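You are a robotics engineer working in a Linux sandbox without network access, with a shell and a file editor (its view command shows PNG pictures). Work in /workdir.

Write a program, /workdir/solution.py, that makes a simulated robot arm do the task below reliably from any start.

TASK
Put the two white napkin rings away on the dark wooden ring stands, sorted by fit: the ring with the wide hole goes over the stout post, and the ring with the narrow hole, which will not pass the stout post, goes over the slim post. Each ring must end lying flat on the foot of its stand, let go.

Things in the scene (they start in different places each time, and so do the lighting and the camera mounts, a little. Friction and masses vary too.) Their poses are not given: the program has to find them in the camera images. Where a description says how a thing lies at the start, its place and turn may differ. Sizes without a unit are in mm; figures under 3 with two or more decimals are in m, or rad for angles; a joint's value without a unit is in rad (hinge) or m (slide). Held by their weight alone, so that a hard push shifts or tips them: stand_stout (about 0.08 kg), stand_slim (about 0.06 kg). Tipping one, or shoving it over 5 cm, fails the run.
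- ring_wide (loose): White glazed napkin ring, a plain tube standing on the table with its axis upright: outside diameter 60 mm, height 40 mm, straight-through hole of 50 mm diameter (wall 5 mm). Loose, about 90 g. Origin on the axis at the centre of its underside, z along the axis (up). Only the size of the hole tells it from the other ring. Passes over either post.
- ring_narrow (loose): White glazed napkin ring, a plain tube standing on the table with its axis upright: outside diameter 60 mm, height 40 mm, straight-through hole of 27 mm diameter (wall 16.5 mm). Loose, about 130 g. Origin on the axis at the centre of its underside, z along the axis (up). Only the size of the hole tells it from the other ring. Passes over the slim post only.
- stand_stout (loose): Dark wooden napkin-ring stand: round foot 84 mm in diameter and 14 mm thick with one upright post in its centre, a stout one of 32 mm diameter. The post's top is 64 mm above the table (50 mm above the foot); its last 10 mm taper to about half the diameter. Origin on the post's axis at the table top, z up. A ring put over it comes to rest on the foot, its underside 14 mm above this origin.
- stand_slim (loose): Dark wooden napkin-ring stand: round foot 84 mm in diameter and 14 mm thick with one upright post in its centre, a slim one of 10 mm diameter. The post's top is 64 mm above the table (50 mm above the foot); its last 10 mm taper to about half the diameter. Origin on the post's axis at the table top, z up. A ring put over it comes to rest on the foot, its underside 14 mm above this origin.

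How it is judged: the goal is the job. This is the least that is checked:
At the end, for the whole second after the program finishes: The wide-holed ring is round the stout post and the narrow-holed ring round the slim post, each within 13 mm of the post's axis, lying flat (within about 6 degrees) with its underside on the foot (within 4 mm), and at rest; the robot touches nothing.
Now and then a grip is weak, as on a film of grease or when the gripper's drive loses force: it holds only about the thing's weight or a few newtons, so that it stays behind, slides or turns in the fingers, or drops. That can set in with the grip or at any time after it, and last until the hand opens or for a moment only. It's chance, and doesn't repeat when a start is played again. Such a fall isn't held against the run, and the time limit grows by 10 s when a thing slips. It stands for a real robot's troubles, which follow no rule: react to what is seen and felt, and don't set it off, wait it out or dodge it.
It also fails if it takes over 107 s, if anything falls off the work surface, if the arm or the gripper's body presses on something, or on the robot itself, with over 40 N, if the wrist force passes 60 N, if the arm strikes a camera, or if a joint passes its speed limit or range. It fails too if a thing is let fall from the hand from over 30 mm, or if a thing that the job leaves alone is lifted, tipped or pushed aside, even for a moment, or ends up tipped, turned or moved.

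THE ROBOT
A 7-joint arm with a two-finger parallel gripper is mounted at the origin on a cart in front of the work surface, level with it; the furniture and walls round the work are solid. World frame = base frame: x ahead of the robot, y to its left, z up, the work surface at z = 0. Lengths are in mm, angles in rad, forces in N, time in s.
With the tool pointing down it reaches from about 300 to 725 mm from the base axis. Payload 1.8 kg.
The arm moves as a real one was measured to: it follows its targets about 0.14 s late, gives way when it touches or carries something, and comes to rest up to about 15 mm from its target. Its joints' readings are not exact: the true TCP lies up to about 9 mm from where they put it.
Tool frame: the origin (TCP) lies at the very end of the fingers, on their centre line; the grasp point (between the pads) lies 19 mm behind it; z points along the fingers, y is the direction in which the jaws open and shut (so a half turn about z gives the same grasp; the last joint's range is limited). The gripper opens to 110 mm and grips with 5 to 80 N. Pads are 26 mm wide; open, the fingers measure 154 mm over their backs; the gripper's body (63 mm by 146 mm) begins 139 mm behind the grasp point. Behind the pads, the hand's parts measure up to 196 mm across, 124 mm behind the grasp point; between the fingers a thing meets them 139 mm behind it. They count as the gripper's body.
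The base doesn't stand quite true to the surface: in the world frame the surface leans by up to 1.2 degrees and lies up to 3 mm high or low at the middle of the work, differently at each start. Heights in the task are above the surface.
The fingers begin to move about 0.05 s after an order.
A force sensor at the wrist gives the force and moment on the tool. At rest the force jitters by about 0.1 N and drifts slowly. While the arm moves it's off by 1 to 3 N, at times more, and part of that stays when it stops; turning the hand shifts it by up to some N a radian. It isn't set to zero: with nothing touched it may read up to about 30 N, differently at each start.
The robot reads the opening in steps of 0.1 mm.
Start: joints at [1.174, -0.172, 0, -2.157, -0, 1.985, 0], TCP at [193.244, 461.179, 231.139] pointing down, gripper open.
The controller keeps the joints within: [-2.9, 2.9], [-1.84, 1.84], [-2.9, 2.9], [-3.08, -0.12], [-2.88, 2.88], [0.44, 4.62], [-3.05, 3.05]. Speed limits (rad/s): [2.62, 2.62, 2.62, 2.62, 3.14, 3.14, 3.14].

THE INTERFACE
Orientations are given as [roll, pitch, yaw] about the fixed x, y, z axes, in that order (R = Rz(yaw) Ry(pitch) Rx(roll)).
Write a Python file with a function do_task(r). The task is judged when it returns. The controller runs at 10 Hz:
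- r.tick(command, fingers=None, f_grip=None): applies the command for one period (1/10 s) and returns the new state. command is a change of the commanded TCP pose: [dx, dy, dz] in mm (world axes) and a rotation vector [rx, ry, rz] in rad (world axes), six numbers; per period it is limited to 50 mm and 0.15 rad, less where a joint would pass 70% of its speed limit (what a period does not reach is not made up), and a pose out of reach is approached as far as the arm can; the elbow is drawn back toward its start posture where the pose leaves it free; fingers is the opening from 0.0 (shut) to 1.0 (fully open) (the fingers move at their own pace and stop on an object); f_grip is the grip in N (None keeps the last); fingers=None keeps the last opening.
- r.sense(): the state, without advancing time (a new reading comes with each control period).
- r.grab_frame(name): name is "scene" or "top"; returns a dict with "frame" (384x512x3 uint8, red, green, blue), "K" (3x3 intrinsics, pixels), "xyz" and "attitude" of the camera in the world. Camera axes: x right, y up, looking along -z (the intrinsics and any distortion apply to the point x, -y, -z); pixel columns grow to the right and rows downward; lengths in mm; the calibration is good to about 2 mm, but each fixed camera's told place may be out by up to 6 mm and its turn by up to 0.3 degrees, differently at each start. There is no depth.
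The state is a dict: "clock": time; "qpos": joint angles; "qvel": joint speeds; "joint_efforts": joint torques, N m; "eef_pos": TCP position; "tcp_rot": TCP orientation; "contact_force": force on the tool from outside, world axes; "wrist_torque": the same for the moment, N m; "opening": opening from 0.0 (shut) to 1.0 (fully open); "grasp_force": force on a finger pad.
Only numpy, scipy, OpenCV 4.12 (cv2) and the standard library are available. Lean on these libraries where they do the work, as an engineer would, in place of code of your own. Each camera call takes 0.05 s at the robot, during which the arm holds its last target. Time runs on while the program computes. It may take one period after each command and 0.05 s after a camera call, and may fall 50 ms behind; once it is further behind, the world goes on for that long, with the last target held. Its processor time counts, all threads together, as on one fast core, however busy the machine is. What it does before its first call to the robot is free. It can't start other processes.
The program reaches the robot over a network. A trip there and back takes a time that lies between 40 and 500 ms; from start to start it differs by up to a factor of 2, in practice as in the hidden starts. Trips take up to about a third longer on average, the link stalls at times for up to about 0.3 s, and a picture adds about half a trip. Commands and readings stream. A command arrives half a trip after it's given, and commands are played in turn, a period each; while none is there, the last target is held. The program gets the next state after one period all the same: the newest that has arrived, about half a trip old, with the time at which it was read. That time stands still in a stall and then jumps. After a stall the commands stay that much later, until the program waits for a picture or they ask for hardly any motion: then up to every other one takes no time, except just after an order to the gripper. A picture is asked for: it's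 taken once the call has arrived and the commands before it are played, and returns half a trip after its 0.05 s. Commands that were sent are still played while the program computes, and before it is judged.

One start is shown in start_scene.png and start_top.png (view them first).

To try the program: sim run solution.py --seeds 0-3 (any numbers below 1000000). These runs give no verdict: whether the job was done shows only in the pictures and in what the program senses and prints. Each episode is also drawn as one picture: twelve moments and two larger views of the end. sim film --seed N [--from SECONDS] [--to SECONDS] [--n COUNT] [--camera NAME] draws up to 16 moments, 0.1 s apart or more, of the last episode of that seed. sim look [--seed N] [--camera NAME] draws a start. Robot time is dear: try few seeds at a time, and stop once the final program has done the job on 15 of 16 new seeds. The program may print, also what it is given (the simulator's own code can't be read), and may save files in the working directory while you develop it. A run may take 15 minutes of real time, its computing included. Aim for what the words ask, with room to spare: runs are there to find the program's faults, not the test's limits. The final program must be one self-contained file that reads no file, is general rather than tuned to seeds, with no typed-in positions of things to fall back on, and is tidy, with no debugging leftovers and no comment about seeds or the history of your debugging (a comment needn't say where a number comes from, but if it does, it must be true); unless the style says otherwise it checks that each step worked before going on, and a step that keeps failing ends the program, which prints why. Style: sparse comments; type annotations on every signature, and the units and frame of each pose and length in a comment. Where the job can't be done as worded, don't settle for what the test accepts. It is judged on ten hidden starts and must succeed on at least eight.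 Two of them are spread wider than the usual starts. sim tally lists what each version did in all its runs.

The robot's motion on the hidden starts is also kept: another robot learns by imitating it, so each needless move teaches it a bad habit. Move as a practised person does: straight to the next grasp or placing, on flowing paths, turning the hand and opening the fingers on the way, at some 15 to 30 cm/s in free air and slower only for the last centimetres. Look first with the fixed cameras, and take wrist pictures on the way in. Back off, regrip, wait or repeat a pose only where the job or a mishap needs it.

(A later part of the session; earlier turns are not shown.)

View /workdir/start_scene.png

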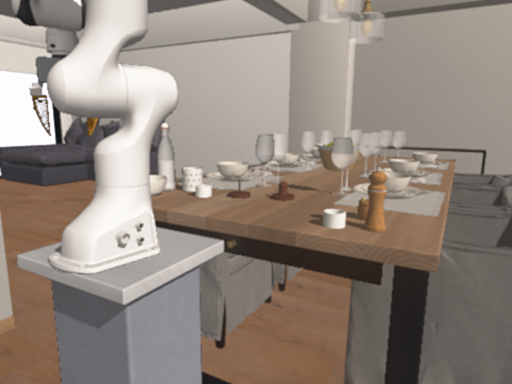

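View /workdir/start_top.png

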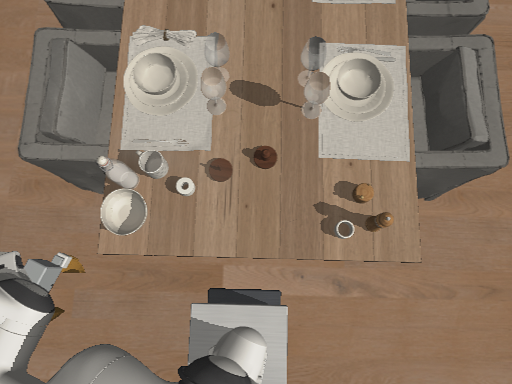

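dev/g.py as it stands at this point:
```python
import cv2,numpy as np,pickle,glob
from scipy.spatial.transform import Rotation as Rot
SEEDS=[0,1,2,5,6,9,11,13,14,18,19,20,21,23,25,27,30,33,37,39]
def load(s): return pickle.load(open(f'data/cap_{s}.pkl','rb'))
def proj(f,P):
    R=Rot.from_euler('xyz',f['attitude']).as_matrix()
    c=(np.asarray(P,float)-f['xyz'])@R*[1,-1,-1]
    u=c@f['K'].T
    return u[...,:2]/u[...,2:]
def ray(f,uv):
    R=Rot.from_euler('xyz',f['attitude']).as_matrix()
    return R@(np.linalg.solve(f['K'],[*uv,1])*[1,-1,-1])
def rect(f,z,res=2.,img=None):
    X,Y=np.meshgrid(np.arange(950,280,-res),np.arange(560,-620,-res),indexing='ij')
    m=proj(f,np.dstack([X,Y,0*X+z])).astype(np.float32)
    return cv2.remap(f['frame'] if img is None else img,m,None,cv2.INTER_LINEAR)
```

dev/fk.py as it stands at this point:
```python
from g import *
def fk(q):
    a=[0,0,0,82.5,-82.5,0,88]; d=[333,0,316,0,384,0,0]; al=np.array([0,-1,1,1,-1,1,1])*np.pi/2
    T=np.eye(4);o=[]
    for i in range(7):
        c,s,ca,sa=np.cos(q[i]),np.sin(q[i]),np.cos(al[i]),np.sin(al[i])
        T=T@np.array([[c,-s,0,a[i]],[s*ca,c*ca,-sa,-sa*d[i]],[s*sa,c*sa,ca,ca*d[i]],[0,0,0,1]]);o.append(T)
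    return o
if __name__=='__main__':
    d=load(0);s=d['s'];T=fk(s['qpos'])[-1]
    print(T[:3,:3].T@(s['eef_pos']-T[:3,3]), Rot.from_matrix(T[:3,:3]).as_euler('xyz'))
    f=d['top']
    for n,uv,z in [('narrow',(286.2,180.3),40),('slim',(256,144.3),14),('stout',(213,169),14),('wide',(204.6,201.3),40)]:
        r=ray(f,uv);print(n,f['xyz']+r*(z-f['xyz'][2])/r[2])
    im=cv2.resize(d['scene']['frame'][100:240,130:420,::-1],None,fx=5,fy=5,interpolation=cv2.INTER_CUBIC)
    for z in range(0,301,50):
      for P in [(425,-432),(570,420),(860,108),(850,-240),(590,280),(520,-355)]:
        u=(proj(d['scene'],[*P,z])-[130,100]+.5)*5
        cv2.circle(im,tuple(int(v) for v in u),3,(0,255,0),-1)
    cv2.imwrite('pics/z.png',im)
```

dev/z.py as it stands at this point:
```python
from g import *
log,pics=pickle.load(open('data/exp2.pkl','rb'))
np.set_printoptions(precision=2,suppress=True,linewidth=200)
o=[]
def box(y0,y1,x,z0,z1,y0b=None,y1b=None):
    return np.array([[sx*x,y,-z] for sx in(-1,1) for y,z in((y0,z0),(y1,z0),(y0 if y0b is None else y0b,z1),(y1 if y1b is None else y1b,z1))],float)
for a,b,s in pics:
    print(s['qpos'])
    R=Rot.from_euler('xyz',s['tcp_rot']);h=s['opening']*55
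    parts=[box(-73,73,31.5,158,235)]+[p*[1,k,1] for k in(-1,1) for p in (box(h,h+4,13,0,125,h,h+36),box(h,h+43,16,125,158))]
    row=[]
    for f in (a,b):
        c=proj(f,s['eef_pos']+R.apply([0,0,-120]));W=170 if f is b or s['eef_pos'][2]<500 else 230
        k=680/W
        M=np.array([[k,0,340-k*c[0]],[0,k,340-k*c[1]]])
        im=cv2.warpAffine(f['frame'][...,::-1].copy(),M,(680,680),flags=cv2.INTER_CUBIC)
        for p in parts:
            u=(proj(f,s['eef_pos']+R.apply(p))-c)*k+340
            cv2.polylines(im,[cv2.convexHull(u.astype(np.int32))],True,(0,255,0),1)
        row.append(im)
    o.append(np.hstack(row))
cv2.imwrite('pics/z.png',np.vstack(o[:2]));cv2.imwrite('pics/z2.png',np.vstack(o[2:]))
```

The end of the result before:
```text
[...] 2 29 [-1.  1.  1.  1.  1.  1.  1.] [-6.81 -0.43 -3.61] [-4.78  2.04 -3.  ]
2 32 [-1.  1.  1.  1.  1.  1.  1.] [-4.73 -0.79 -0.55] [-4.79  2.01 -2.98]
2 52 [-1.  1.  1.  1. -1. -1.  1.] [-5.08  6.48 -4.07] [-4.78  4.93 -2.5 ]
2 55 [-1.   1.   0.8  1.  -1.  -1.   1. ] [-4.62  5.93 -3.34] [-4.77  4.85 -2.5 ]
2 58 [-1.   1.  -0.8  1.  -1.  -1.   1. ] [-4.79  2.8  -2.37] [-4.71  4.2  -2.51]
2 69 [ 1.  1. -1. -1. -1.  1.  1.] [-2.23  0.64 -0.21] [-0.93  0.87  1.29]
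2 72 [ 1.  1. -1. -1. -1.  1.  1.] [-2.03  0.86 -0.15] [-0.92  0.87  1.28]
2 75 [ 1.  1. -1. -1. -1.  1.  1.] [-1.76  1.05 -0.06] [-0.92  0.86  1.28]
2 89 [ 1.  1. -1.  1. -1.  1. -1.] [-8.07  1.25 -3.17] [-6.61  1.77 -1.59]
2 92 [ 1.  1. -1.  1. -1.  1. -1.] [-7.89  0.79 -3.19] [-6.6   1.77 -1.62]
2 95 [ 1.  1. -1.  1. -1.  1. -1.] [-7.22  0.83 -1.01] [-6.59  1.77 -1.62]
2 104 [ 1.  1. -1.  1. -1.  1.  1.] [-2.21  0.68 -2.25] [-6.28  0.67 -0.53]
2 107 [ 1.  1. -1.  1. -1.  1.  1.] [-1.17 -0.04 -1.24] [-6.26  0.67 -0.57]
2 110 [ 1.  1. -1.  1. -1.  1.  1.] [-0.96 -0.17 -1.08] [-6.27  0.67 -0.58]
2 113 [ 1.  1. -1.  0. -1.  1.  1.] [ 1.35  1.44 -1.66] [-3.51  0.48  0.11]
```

```bash
cd /workdir; cat > dev/p1_head.py <<'E'
"""Put two napkin rings over the posts that fit them.

The hand grips each ring with a lean, so that the top camera sees the ring in the fingers and
can aim it at its post whatever the errors of the camera mount and of the joint readings.

Lengths are in mm, angles in rad, forces in N and times in s. Poses are in the world (base)
frame unless a comment says otherwise.
"""
from __future__ import annotations

from collections import deque
from dataclasses import dataclass
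from itertools import permutations, product
from typing import Any

import cv2
import numpy as np
from scipy.interpolate import BSpline
from scipy.ndimage import map_coordinates
from scipy.spatial.transform import Rotation

cv2.setNumThreads(1)
Array = np.ndarray

# The things, mm.
RING_RADIUS, RING_HEIGHT = 30.0, 40.0
HOLE_RADIUS = {"wide": 25.0, "narrow": 13.5}
POST_RADIUS = {"wide": 16.0, "narrow": 5.0}  # by the ring that belongs on the post
FOOT_RADIUS, FOOT_HEIGHT, POST_TOP = 42.0, 14.0, 64.0

# The part of the surface that is searched, world frame, mm.
AREA_CENTRE, AREA_HALF = np.array([600.0, 0.0]), (290.0, 520.0)
UP = np.array([0.0, 0.0, 1.0])


class Failure(Exception):
    """The job cannot go on."""


class Mishap(Exception):
    """A step went wrong and may be tried again."""


@dataclass
class Ring:
    kind: str
    centre: Array  # middle of the tube, world frame, mm
    axis: float | None = None  # world heading of its axis if it lies on its side, rad


E
cat > dev/p2_vision.py <<'E'
# ---------------------------------------------------------------- vision

class View:
    """One calibrated picture, with colour maps in which shadows cancel."""

    def __init__(self, shot: dict[str, Any], wood: Array | None = None) -> None:
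        self.K = np.asarray(shot["K"])
        self.eye = np.asarray(shot["xyz"], float)  # world frame, mm
        self.axes = Rotation.from_euler("xyz", shot["attitude"]).as_matrix() * [1, -1, -1]
        log = np.log(shot["frame"].astype(np.float32) + 1)
        self.light = log.mean(axis=2)
        chroma = log[..., :2] - log[..., 1:]
        if wood is None:
            wood = np.median(self.sample(chroma, grid(AREA_CENTRE, (200, 200), 8, 0)), axis=(0, 1))
        self.wood = wood
        red, yellow = np.moveaxis(chroma - wood, 2, 0)
        self.white = np.clip(-(red + yellow) / 0.42, 0, 1)
        self.brown = np.clip((red - 0.5 * np.maximum(yellow, 0)) / 0.2, 0, 1)
        self.amber = np.clip((yellow - 0.5 * np.maximum(red, 0)) / 0.16, 0, 1)

    def project(self, points: Array) -> Array:
        """Pixels of world points (mm)."""
        uvw = (points - self.eye) @ self.axes @ self.K.T
        return uvw[..., :2] / uvw[..., 2:]

    def sample(self, image: Array, points: Array) -> Array:
        """The image's values at a 2D array of world points (mm)."""
        return cv2.remap(image, self.project(points).astype(np.float32), None, cv2.INTER_LINEAR)

    def slide(self, points: Array, z: float) -> Array:
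        """World points (mm) moved along their lines of sight to height z (mm)."""
        rays = points - self.eye
        return self.eye + rays * (z - self.eye[2]) / rays[..., 2:]

    def hidden(self, points: Array, spheres: Array) -> Array:
        """Which points (..., n, 3) lie behind spheres (..., m, 4: centre, radius); world, mm."""
        rays = points - self.eye
        reach = np.linalg.norm(rays, axis=-1, keepdims=True)
        centres = spheres[..., :3] - self.eye
        along = (rays / reach) @ np.swapaxes(centres, -1, -2)
        tangent = ((centres ** 2).sum(-1) - spheres[..., 3] ** 2)[..., None, :]
        return ((along ** 2 > tangent) & (along < reach)).any(-1)


def grid(centre: Array, half: tuple[float, float], step: float, z: float) -> Array:
    """Level grid of world points round a centre, x by rows and y by columns; all in mm."""
    x, y = (c + step * np.arange(-int(h / step), int(h / step) + 1) for c, h in zip(centre, half))
    return np.stack(np.meshgrid(x, y, [z], indexing="ij"), -1)[:, :, 0]


def within(distance: Array, radius: float) -> Array:
    """Soft test of distance < radius (mm), blurred by about a pixel."""
    return np.clip((radius - distance) / 4 + 0.5, 0, 1).astype(np.float32)


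def best_match(image: Array, shape: Array, weight: Array, points: Array) -> tuple[Array, float]:
    """World point (mm) of the image's grid where the shape fits best, and the mean square misfit."""
    weight = (weight / max(weight.sum(), 1)).astype(np.float32)
    misfit = (cv2.filter2D(image ** 2, -1, weight) - 2 * cv2.filter2D(image, -1, weight * shape)
              + (weight * shape ** 2).sum())
    rim = len(shape) // 2
    misfit = misfit[rim:-rim, rim:-rim]
    row, col = np.unravel_index(misfit.argmin(), misfit.shape)
    return points[row + rim, col + rim].copy(), float(misfit[row, col])


def match_ring(view: View, ring: Ring, search: float, robot: Array | None = None) -> tuple[Ring, float]:
    """Fit the ring's outline within `search` mm of its expected pose, ignoring what the robot's
    spheres hide. Returns the fitted ring and the misfit, from 0 to 1."""
    points = grid(ring.centre, (52, 52), 1, ring.centre[2])
    levels = np.linspace(-1, 1, 7) * (RING_HEIGHT / 2 if ring.axis is None else RING_RADIUS)
    offsets = np.stack([view.slide(points, ring.centre[2] + dz) for dz in levels]) - ring.centre
    axis = UP if ring.axis is None else np.array([np.cos(ring.axis), np.sin(ring.axis), 0])
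    along = offsets @ axis
    radial = np.linalg.norm(offsets - along[..., None] * axis, axis=-1)
    if ring.axis is None:
        outside = radial.min(0) - RING_RADIUS
        shape = within(outside, 0) * (1 - within(radial.max(0), HOLE_RADIUS[ring.kind]))
    else:
        outside = np.maximum(radial - RING_RADIUS, abs(along) - RING_HEIGHT / 2).min(0)
        shape = within(outside, 0)
    weight = within(outside, 7)
    if robot is not None:
        coarse = view.slide(points[::4, ::4], ring.centre[2] + RING_HEIGHT / 2)
        seen = weight * cv2.resize(1 - view.hidden(coarse, robot).astype(np.float32), weight.shape)
        if seen.sum() < 0.25 * weight.sum():
            return ring, 1.0
        weight = seen
    field = grid(ring.centre, (52 + search, 52 + search), 1, ring.centre[2])
    centre, misfit = best_match(view.sample(view.white, field), shape, weight, field)
    return Ring(ring.kind, centre, ring.axis), misfit


def find_round(view: View, image: Array, z: float, inner: float, outer: float, count: int) -> list[Array]:
    """World points (mm) at height z round which the image best shows a band between two radii (mm)."""
    points = grid(AREA_CENTRE, AREA_HALF, 3, z)
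    radial = np.linalg.norm(grid(np.zeros(2), (outer + 9, outer + 9), 3, 0), axis=-1)
    band = within(radial, outer) * (1 - within(radial, inner))
    rest = within(radial, outer + 9) - band
    score = cv2.filter2D(view.sample(image, points), -1, band / band.sum() - rest / rest.sum())
    found = []
    for _ in range(count):
        found.append(points[np.unravel_index(score.argmax(), score.shape)])
        score[np.linalg.norm(points - found[-1], axis=-1) < 1.6 * outer] = -1
    return found


def find_rings(view: View) -> dict[str, Ring]:
    """Both rings, standing on the surface."""
    spots = find_round(view, view.white, RING_HEIGHT / 2, 19, RING_RADIUS + 2, 4)
    fits = [{kind: match_ring(view, Ring(kind, spot), 8) for kind in HOLE_RADIUS} for spot in spots]
    wide, narrow = min(((a["wide"], b["narrow"]) for a, b in permutations(fits, 2)),
                       key=lambda pair: pair[0][1] + pair[1][1])
    if max(wide[1], narrow[1]) > 0.12:
        raise Failure("the two rings are not to be seen")
    return {"wide": wide[0], "narrow": narrow[0]}


def match_stand(view: View, near: Array, search: float) -> tuple[Array, float]:
    """Origin (world, mm) of the stand within `search` mm of a world point, and the misfit."""
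    radial = np.linalg.norm(grid(np.zeros(2), (50, 50), 1, 0), axis=-1)
    field = grid(near, (50 + search, 50 + search), 1, FOOT_HEIGHT / 2)
    weight = within(radial, 50) - within(radial, 32)
    centre, misfit = best_match(view.sample(view.brown, field), within(radial, FOOT_RADIUS), weight, field)
    return centre * [1, 1, 0], misfit


def post_width(scene: View, stand: Array) -> float:
    """Width (mm) of the dark post that the scene camera sees over a stand's origin (world, mm)."""
    across = np.cross(stand - scene.eye, UP)
    across /= np.linalg.norm(across)
    side, height = np.meshgrid(np.arange(-70.0, 71), np.arange(-15.0, 85))
    points = stand + side[..., None] * across + height[..., None] * UP
    wood = np.median(scene.sample(scene.light, grid(stand, (150, 150), 10, 0)))
    dark = np.clip((wood - scene.sample(scene.light, points) - 0.2) / 0.5, 0, 1)
    return dark * (1 - scene.sample(scene.white, points)), scene.sample(scene.light, points)


def find_clutter(view: View, rings: dict[str, Ring]) -> Array:
    """Upright cylinders (x, y, radius, height; world, mm) round the things that are left alone.
    A thing's height follows from how far its outline stretches away from the top camera."""
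    step = 3.0
    points = grid(AREA_CENTRE + [100, 0], (400, 560), step, 0)
    mask = (view.sample(view.white, points) > 0.45) | (view.sample(view.amber, points) > 0.6)
    for ring in rings.values():
        mask &= np.linalg.norm(points - view.slide(ring.centre, 0), axis=-1) > RING_RADIUS + 12
    mask = cv2.morphologyEx(mask.astype(np.uint8), cv2.MORPH_CLOSE, np.ones((3, 3)))
    mats = cv2.morphologyEx(mask, cv2.MORPH_OPEN, np.ones((51, 51)), borderValue=0)
    mask[cv2.dilate(mats, np.ones((7, 7))) > 0] = 0
    depth = step * cv2.distanceTransform(mask, cv2.DIST_L2, 5)
    left = depth * (abs(points[..., :2] - AREA_CENTRE) < np.add(AREA_HALF, [20, -30])).all(-1)
    cylinders = []
    while left.max() > 5:
        cell = np.unravel_index(left.argmax(), left.shape)
        radius, middle = float(depth[cell]), points[cell]
        away = (middle - view.eye) * [1, 1, 0]
        distance = np.linalg.norm(away)
        away /= distance
        runs = np.arange(0, 300, 2.0)
        thick = (map_coordinates(depth, (cell + np.outer(way * runs / step, away[:2])).T, order=1)
                 for way in (-1, 1))
        near, far = (max(runs[np.argmax(d < 0.4 * radius)] - 0.6 * radius, 0) for d in thick)
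        height = float(np.clip(view.eye[2] * (near + far) / (distance + far) + 20, 80, 300))
        for centre in (middle - near * away, view.slide(middle + far * away, height - 20)):
            cylinders.append([*centre[:2], max(radius, 12), height])
        ends = [np.rint(cell + run * away[:2] / step).astype(int)[::-1].tolist() for run in (-near, far)]
        cv2.line(left, *ends, 0, int(2 * (radius + 7) / step))
    return np.reshape(cylinders, (-1, 4))


E
cat dev/p1_head.py dev/p2_vision.py > dev/sol.py
cat > dev/t1.py <<'E'
from g import *
import sol,time
from sol import *
np.set_printoptions(precision=1,suppress=True,linewidth=200)
o=[];o2=[]
for s in SEEDS:
    d=load(s);t=time.process_time();v=View(d['top']);rings=find_rings(v)
    st=[match_stand(v,p,8) for p in find_round(v,v.brown,7,-9,42,2)]
    cl=find_clutter(v,rings);t=time.process_time()-t
    print(s,round(t,3),[(r.centre[:2],round(match_ring(v,r,3)[1],3),round(match_ring(v,Ring('wide' if k=='narrow' else 'narrow',r.centre),3)[1],3)) for k,r in rings.items()],[(a[:2],round(b,3)) for a,b in st])
    im=rect(d['top'],0)[...,::-1].copy();px=lambda p:(int((560-p[1])/2),int((950-p[0])/2))
    for c in cl:
        cv2.circle(im,px(c),int(c[2]/2),(0,255,0),1);
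    for c in cl[::2]: cv2.putText(im,'%d'%c[3],px(c),0,.4,(0,0,255),1)
    o.append(im)
    sc=View(d['scene']);row=[]
    for a,_ in st:
        dk,li=post_width(sc,a);tp=v.sample(v.light,grid(a,(50,50),1,30))[:100]
        row+=[dk[::-1]*255,np.exp(li[::-1]),np.exp(tp)*3]
    o2.append(np.hstack(row))
cv2.imwrite('pics/z.png',np.vstack([np.hstack(o[i*3:i*3+3]) for i in range(5)]))
cv2.imwrite('pics/z2.png',np.clip(np.vstack([np.hstack(o2[i*2:i*2+2]) for i in range(10)]),0,255).astype(np.uint8))
E
python3 dev/t1.py
```

View /workdir/pics/z.png

View /workdir/pics/z2.png

```text
0 0.147 [(array([496., 129.]), 0.024, 0.191), (array([ 571., -149.]), 0.031, 0.147)] [(array([616., 106.]), 0.052), (array([708., -45.]), 0.053)]
1 0.129 [(array([ 449., -233.]), 0.018, 0.21), (array([437., 105.]), 0.03, 0.165)] [(array([677.,  -1.]), 0.061), (array([ 668., -133.]), 0.052)]
2 0.119 [(array([513.,  63.]), 0.027, 0.187), (array([503., -56.]), 0.028, 0.161)] [(array([617.,  88.]), 0.026), (array([ 632., -147.]), 0.028)]
5 0.125 [(array([ 446., -151.]), 0.013, 0.21), (array([439., 161.]), 0.014, 0.203)] [(array([534., -84.]), 0.058), (array([599.,  17.]), 0.055)]
6 0.124 [(array([463.,  16.]), 0.024, 0.232), (array([ 457., -277.]), 0.031, 0.154)] [(array([581.,  34.]), 0.133), (array([ 556., -214.]), 0.12)]
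9 0.134 [(array([565., -61.]), 0.014, 0.206), (array([495.,  50.]), 0.015, 0.2)] [(array([593., 105.]), 0.015), (array([ 679., -136.]), 0.011)]
11 0.132 [(array([449.,  70.]), 0.03, 0.195), (array([ 516., -200.]), 0.046, 0.139)] [(array([605., -25.]), 0.069), (array([ 541., -326.]), 0.071)]
13 0.117 [(array([495.,  13.]), 0.021, 0.224), (array([403., 204.]), 0.029, 0.152)] [(array([644., -36.]), 0.039), (array([721.,  48.]), 0.052)]
14 0.113 [(array([ 373., -275.]), 0.018, 0.213), (array([569.,  79.]), 0.028, 0.147)] [(array([ 565., -265.]), 0.099), (array([543., 187.]), 0.107)]
18 0.105 [(array([ 571., -248.]), 0.025, 0.205), (array([460., 198.]), 0.03, 0.144)] [(array([565., 151.]), 0.037), (array([ 690., -112.]), 0.034)]
19 0.111 [(array([ 459., -175.]), 0.019, 0.228), (array([542., 204.]), 0.044, 0.134)] [(array([ 563., -130.]), 0.016), (array([581.,  42.]), 0.041)]
20 0.115 [(array([ 494., -219.]), 0.026, 0.207), (array([505.,  46.]), 0.04, 0.152)] [(array([565., 186.]), 0.096), (array([ 614., -194.]), 0.093)]
21 0.118 [(array([531., 184.]), 0.036, 0.225), (array([ 496., -152.]), 0.026, 0.172)] [(array([ 576., -213.]), 0.059), (array([695.,  47.]), 0.123)]
23 0.127 [(array([545., 258.]), 0.043, 0.209), (array([ 537., -185.]), 0.067, 0.129)] [(array([556., -20.]), 0.027), (array([ 683., -129.]), 0.028)]
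25 0.128 [(array([433.,  89.]), 0.039, 0.197), (array([ 439., -313.]), 0.055, 0.135)] [(array([ 536., -273.]), 0.13), (array([571.,  62.]), 0.177)]
27 0.137 [(array([ 496., -227.]), 0.016, 0.21), (array([575., -11.]), 0.018, 0.168)] [(array([541., 183.]), 0.023), (array([ 580., -295.]), 0.024)]
30 0.128 [(array([544., 105.]), 0.04, 0.183), (array([ 408., -204.]), 0.042, 0.151)] [(array([ 549., -283.]), 0.01), (array([578., -31.]), 0.02)]
33 0.121 [(array([ 558., -219.]), 0.02, 0.211), (array([527., 220.]), 0.036, 0.139)] [(array([523., -54.]), 0.048), (array([ 657., -156.]), 0.052)]
37 0.129 [(array([ 513., -300.]), 0.018, 0.202), (array([525.,  97.]), 0.02, 0.183)] [(array([563., -89.]), 0.059), (array([478., 198.]), 0.058)]
39 0.118 [(array([522., -61.]), 0.016, 0.223), (array([403., 254.]), 0.012, 0.178)] [(array([592.,  32.]), 0.009), (array([ 605., -137.]), 0.01)]
```

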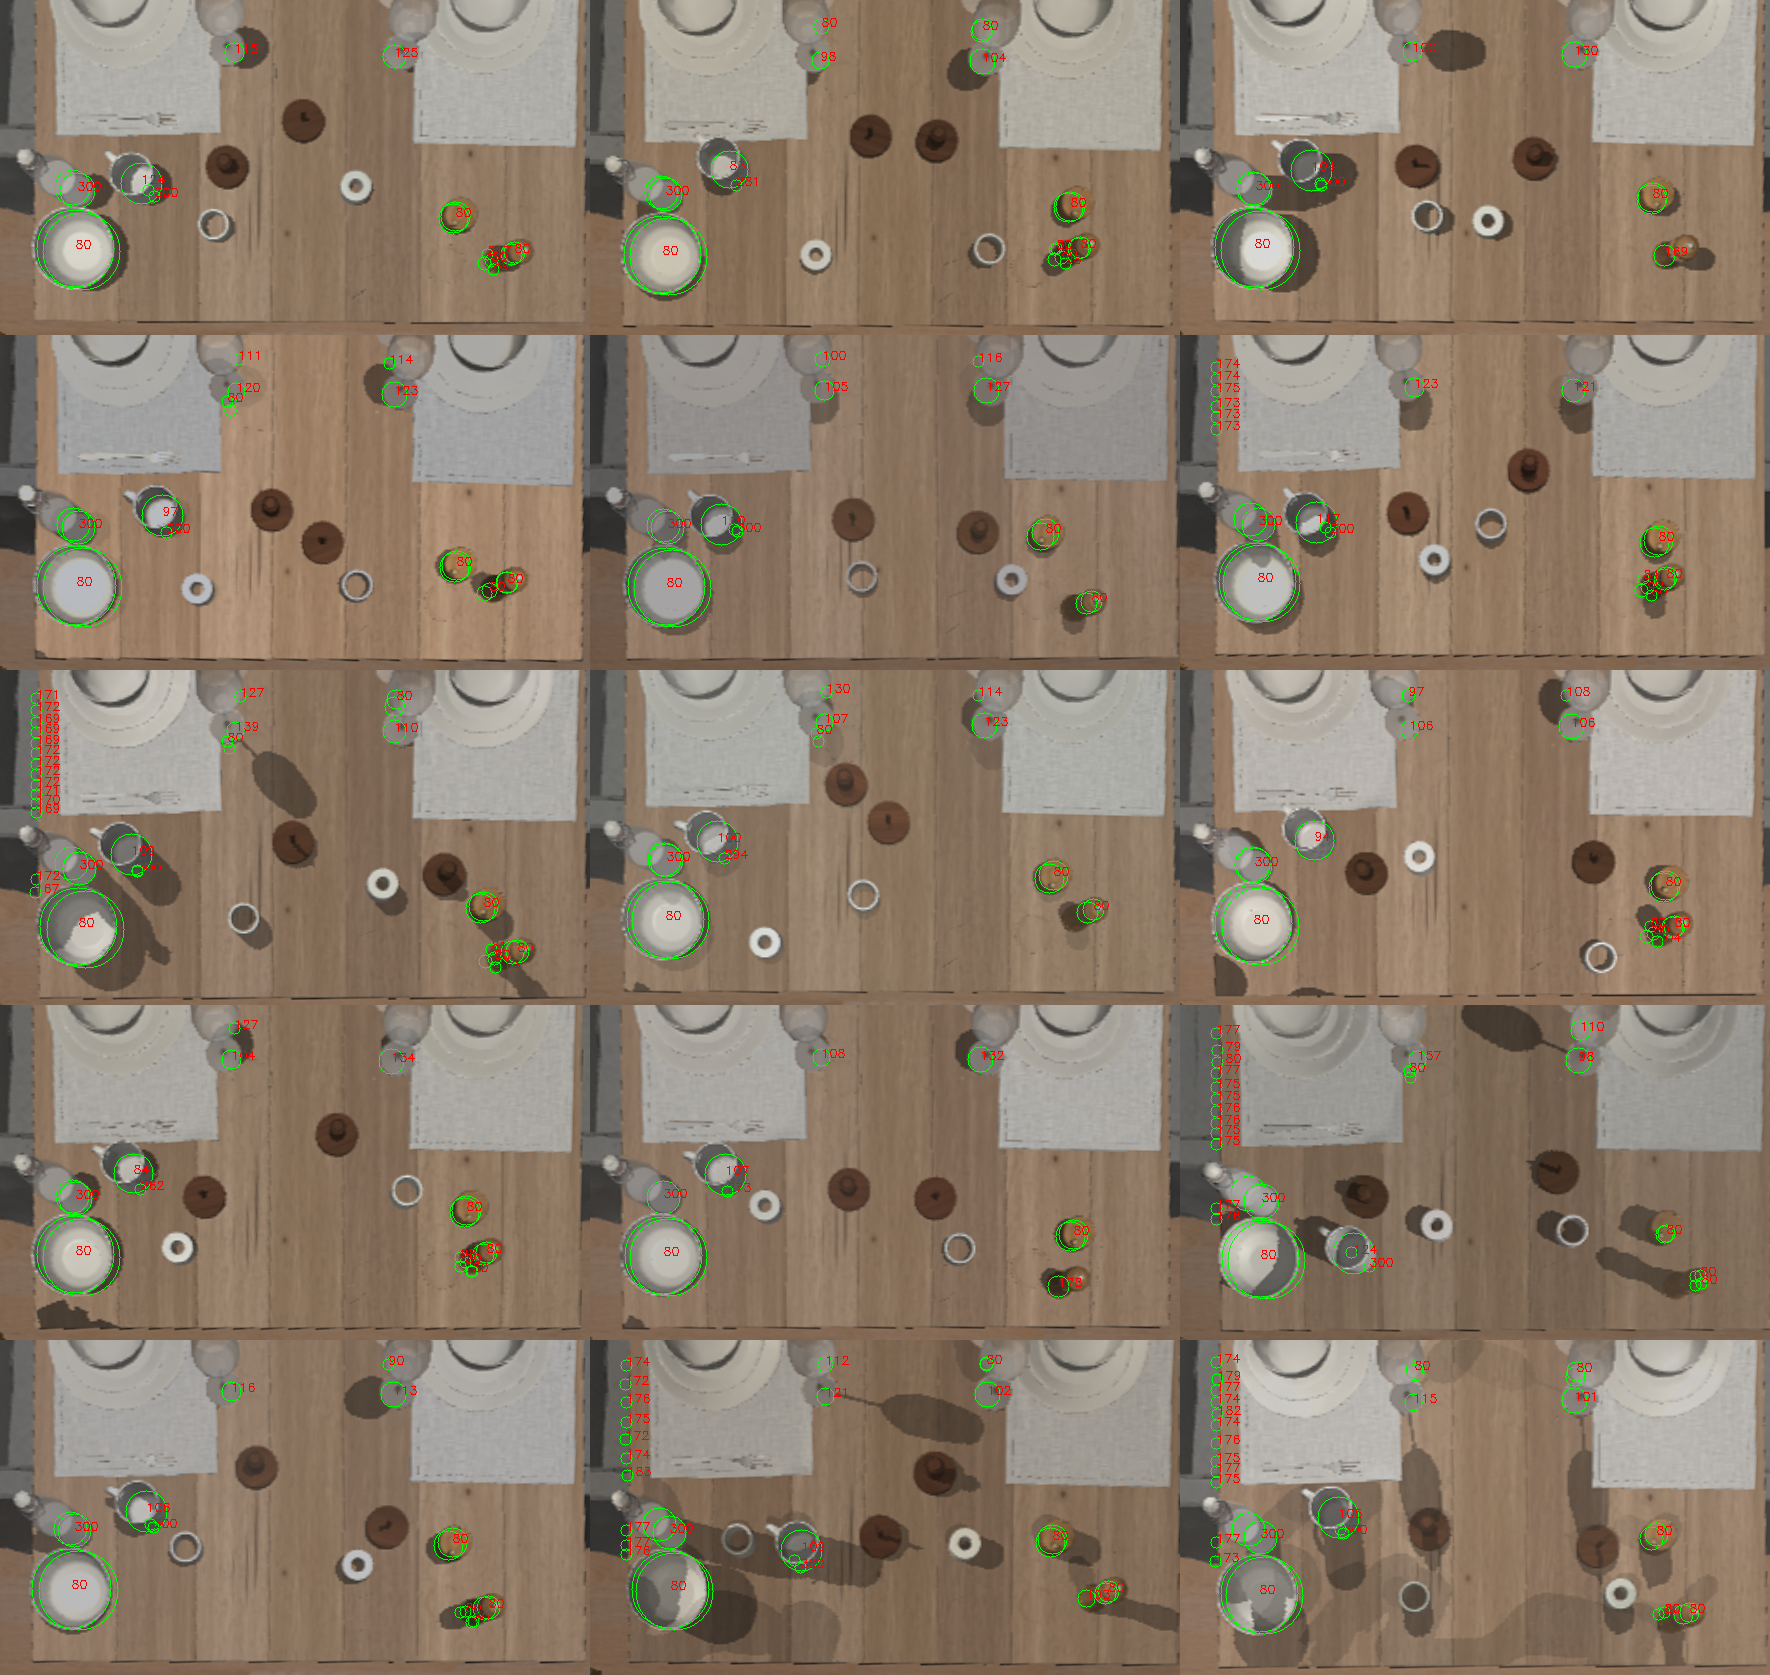

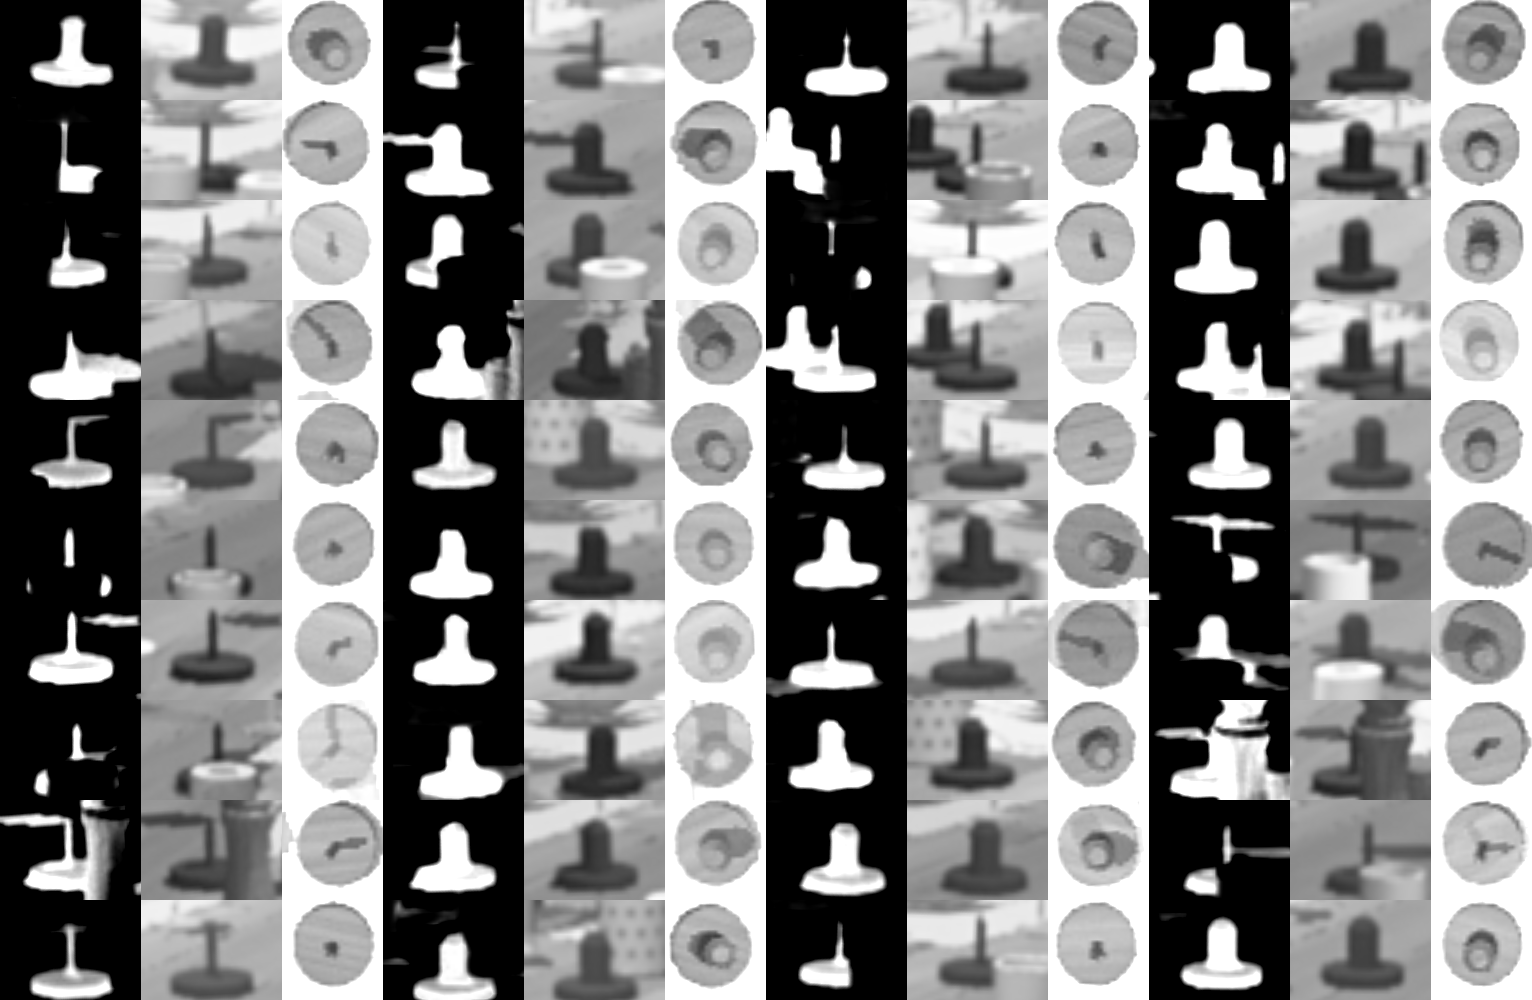

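```bash
cd /workdir; python3 - <<'E'
s=open('dev/p2_vision.py').read()
s=s[:s.index('def match_stand')]+'''def match_stand(view: View, near: Array, search: float) -> tuple[Array, float]:
    """Origin (world, mm) of the stand within `search` mm of a world point, and the misfit."""
    radial = np.linalg.norm(grid(np.zeros(2), (50, 50), 1, 0), axis=-1)
    field = grid(near, (50 + search, 50 + search), 1, FOOT_HEIGHT / 2)
    brown = view.sample(view.brown, field)
    brown = np.clip(brown / max(np.percentile(brown, 75), 0.08), 0, 1)
    weight = within(radial, 50) - within(radial, 32)
    centre, misfit = best_match(brown, within(radial, FOOT_RADIUS), weight, field)
    return centre * [1, 1, 0], misfit


def stoutness(top: View, side: View, stand: Array) -> float:
    """Evidence from both cameras that the stand at this origin (world, mm) has the stout post."""
    # From above, the stout post's taper shows as a shaded band round its lit tip.
    turn = np.linspace(0, 2 * np.pi, 24, endpoint=False)
    spokes = np.arange(9.0, 22)[:, None, None] * np.c_[np.cos(turn), np.sin(turn), 0 * turn]
    shading = top.sample(top.light, stand + spokes + (POST_TOP - 8) * UP)
    band = np.median(np.ptp(shading, axis=0))
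    # From the side, a post is a dark stripe between two lighter flanks.
    across = np.cross(stand - side.eye, UP)
    shift, height = np.meshgrid(np.arange(-40.0, 41), np.arange(34.0, 54))
    points = stand + shift[..., None] * across / np.linalg.norm(across) + height[..., None] * UP
    light = np.median(side.sample(side.light, points), axis=0)
    middle = np.arange(24, 57)
    slim = (np.minimum(light[middle - 11], light[middle + 11]) - light[middle]).max()
    return float(5 * band - slim)


def find_stands(top: View, side: View) -> dict[str, Array]:
    """The stands' origins (world, mm), by the ring that belongs on each."""
    fits = [match_stand(top, spot, 8) for spot in find_round(top, top.brown, 7, -4, FOOT_RADIUS, 2)]
    if max(misfit for _, misfit in fits) > 0.15:
        raise Failure("the two stands are not to be seen")
    slim, stout = sorted((stand for stand, _ in fits), key=lambda stand: stoutness(top, side, stand))
    return {"wide": stout, "narrow": slim}


def disc(radius: float) -> Array:
    """Structuring element for the height map, of a radius in mm."""
    return cv2.getStructuringElement(cv2.MORPH_ELLIPSE, (2 * round(radius / MAP_STEP) + 1,) * 2)


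def find_clutter(view: View, rings: dict[str, Ring], stands: dict[str, Array]) -> Array:
    """Cautious heights (mm), on the MAP grid, of the things that are to be left alone."""
    white = view.sample(view.white, MAP) > 0.45
    amber = view.sample(cv2.blur(view.amber, (3, 3)), MAP) > 0.07
    for ring in rings.values():
        white &= np.linalg.norm(MAP - view.slide(ring.centre, 0), axis=-1) > RING_RADIUS + 11
    for stand in stands.values():
        amber &= np.linalg.norm(MAP - stand, axis=-1) > FOOT_RADIUS + 8
    white = cv2.morphologyEx(white.astype(np.uint8), cv2.MORPH_CLOSE, disc(3))
    amber = cv2.morphologyEx(amber.astype(np.uint8), cv2.MORPH_CLOSE, disc(9))

    mats = cv2.morphologyEx(white, cv2.MORPH_OPEN, np.ones((round(150 / MAP_STEP) | 1,) * 2))
    white[cv2.dilate(mats, np.ones((7, 7))) > 0] = 0
    bowls = cv2.morphologyEx(white, cv2.MORPH_OPEN, disc(60))
    white[cv2.dilate(bowls, disc(6)) > 0] = 0
    # A bowl's rim overhangs, and so stands nearer the camera than its outline on the surface.
    cells = (view.slide(MAP + BOWL_HEIGHT * UP, 0) - MAP[0, 0])[..., 1::-1] / MAP_STEP
    heights = BOWL_HEIGHT * (bowls | cv2.remap(bowls, cells.astype(np.float32), None, cv2.INTER_NEAREST))

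    # The outline of a tall thing stretches away from the camera; a squat one stays round.
    for mask, tall, overhang in ((white, GLASS_HEIGHT, 9), (amber, MILL_HEIGHT, 3)):
        count, labels = cv2.connectedComponents(cv2.morphologyEx(mask, cv2.MORPH_OPEN, disc(3)))
        depth = cv2.distanceTransform(mask, cv2.DIST_L2, 5) * MAP_STEP
        for blob in (labels == label for label in range(1, count)):
            radius = depth[blob].max()
            if radius > 28 and blob.sum() * MAP_STEP ** 2 < 1.7 * np.pi * radius ** 2:
                heights = np.maximum(heights, MUG_HEIGHT * blob)
            elif radius > 8:
                heights = np.maximum(heights, tall * cv2.dilate(blob.astype(np.uint8), disc(overhang)))
    return heights


'''
s=s.replace('''self.brown = np.clip((red - 0.5 * np.maximum(yellow, 0)) / 0.2, 0, 1)
        self.amber = np.clip((yellow - 0.5 * np.maximum(red, 0)) / 0.16, 0, 1)''','''self.brown = np.maximum(red - 0.5 * np.maximum(yellow, 0), 0)
        self.amber = np.maximum(yellow - 0.3 * np.maximum(red, 0), 0)''')
s=s.replace('''def within(''','''MAP_STEP = 3.0  # mm
MAP = grid(AREA_CENTRE + [100, 0], (420, 560), MAP_STEP, 0)


def within(''')
open('dev/p2_vision.py','w').write(s)
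s=open('dev/p1_head.py').read()
s=s.replace("\n\n# The part of","\nBOWL_HEIGHT, MUG_HEIGHT, MILL_HEIGHT, GLASS_HEIGHT = 80.0, 110.0, 180.0, 290.0  # upper bounds\n\n# The part of")
open('dev/p1_head.py','w').write(s)
E
cat dev/p1_head.py dev/p2_vision.py > dev/sol.py
cat > dev/t1.py <<'E'
from g import *
import sol,time
from sol import *
np.set_printoptions(precision=1,suppress=True,linewidth=200)
o=[]
for s in SEEDS:
    d=load(s);t=time.process_time();v=View(d['top']);sc=View(d['scene']);rings=find_rings(v)
    st=find_stands(v,sc)
    H=find_clutter(v,rings,st);t=time.process_time()-t
    sc2=View(d['scene']);sc2.light*=0
    print(s,round(t,3),[(a[:2],round(match_stand(v,a,8)[1],3),round(stoutness(v,sc2,a),2),round(stoutness(v,sc,a)-stoutness(v,sc2,a),2)) for a in st.values()])
    im=v.sample(d['top']['frame'],MAP)[...,::-1].copy()
    for h,c in ((80,(255,0,0)),(110,(0,255,0)),(180,(0,255,255)),(290,(0,0,255))):
        cv2.drawContours(im,cv2.findContours((H==h).astype(np.uint8),cv2.RETR_LIST,cv2.CHAIN_APPROX_NONE)[0],-1,c,1)
    o.append(im[::-1,::-1][40:])
cv2.imwrite('pics/z.png',np.vstack([np.hstack(o[i*4:i*4+4]) for i in range(5)]))
E
python3 dev/t1.py
```

View /workdir/pics/z.png

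```text
0 0.158 [(array([616., 106.]), 0.008, 1.45, -0.3), (array([708., -45.]), 0.008, 0.23, -0.72)]
1 0.146 [(array([ 668., -133.]), 0.01, 1.01, -0.16), (array([677.,  -1.]), 0.014, 0.3, -0.85)]
2 0.151 [(array([ 632., -147.]), 0.008, 1.64, -0.14), (array([617.,  88.]), 0.007, 0.21, -0.94)]
5 0.139 [(array([599.,  17.]), 0.01, 1.85, -0.31), (array([534., -84.]), 0.013, 0.58, -1.34)]
6 0.149 [(array([ 556., -214.]), 0.009, 0.95, -0.06), (array([581.,  34.]), 0.009, 0.24, -0.76)]
9 0.169 [(array([ 679., -136.]), 0.008, 1.78, -0.15), (array([593., 105.]), 0.011, 0.21, -0.9)]
11 0.139 [(array([ 541., -326.]), 0.008, 1.24, -0.19), (array([605., -25.]), 0.01, 0.38, -0.82)]
13 0.137 [(array([721.,  48.]), 0.006, 0.95, -0.56), (array([644., -36.]), 0.007, 0.35, -0.95)]
14 0.14 [(array([543., 187.]), 0.011, 1.44, -0.08), (array([ 565., -265.]), 0.008, 0.31, -0.61)]
18 0.143 [(array([ 690., -112.]), 0.009, 1.6, -0.08), (array([565., 151.]), 0.01, 0.41, -0.89)]
19 0.148 [(array([581.,  42.]), 0.008, 1.07, -0.25), (array([ 563., -130.]), 0.008, 0.27, -0.98)]
20 0.142 [(array([565., 186.]), 0.012, 1.66, -0.38), (array([ 614., -194.]), 0.016, 0.21, -0.72)]
21 0.147 [(array([695.,  47.]), 0.007, 0.58, -0.62), (array([ 576., -213.]), 0.006, 0.17, -1.06)]
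23 0.135 [(array([ 683., -128.]), 0.012, 1.55, -0.09), (array([556., -20.]), 0.008, 0.65, -0.83)]
25 0.149 [(array([570.,  62.]), 0.027, 0.95, -0.29), (array([ 536., -273.]), 0.014, 0.17, -1.08)]
27 0.15 [(array([541., 183.]), 0.007, 1.58, -0.22), (array([ 580., -295.]), 0.007, 0.35, -0.38)]
30 0.143 [(array([578., -32.]), 0.007, 1.03, -0.34), (array([ 549., -283.]), 0.008, 0.35, -0.81)]
33 0.139 [(array([523., -54.]), 0.005, 1.92, -0.15), (array([ 657., -156.]), 0.009, 0.35, -0.64)]
37 0.165 [(array([478., 198.]), 0.009, 1.65, -0.16), (array([563., -89.]), 0.01, 0.26, -0.58)]
39 0.146 [(array([ 606., -137.]), 0.008, 1.98, -0.06), (array([592.,  32.]), 0.008, 0.28, -0.74)]
```

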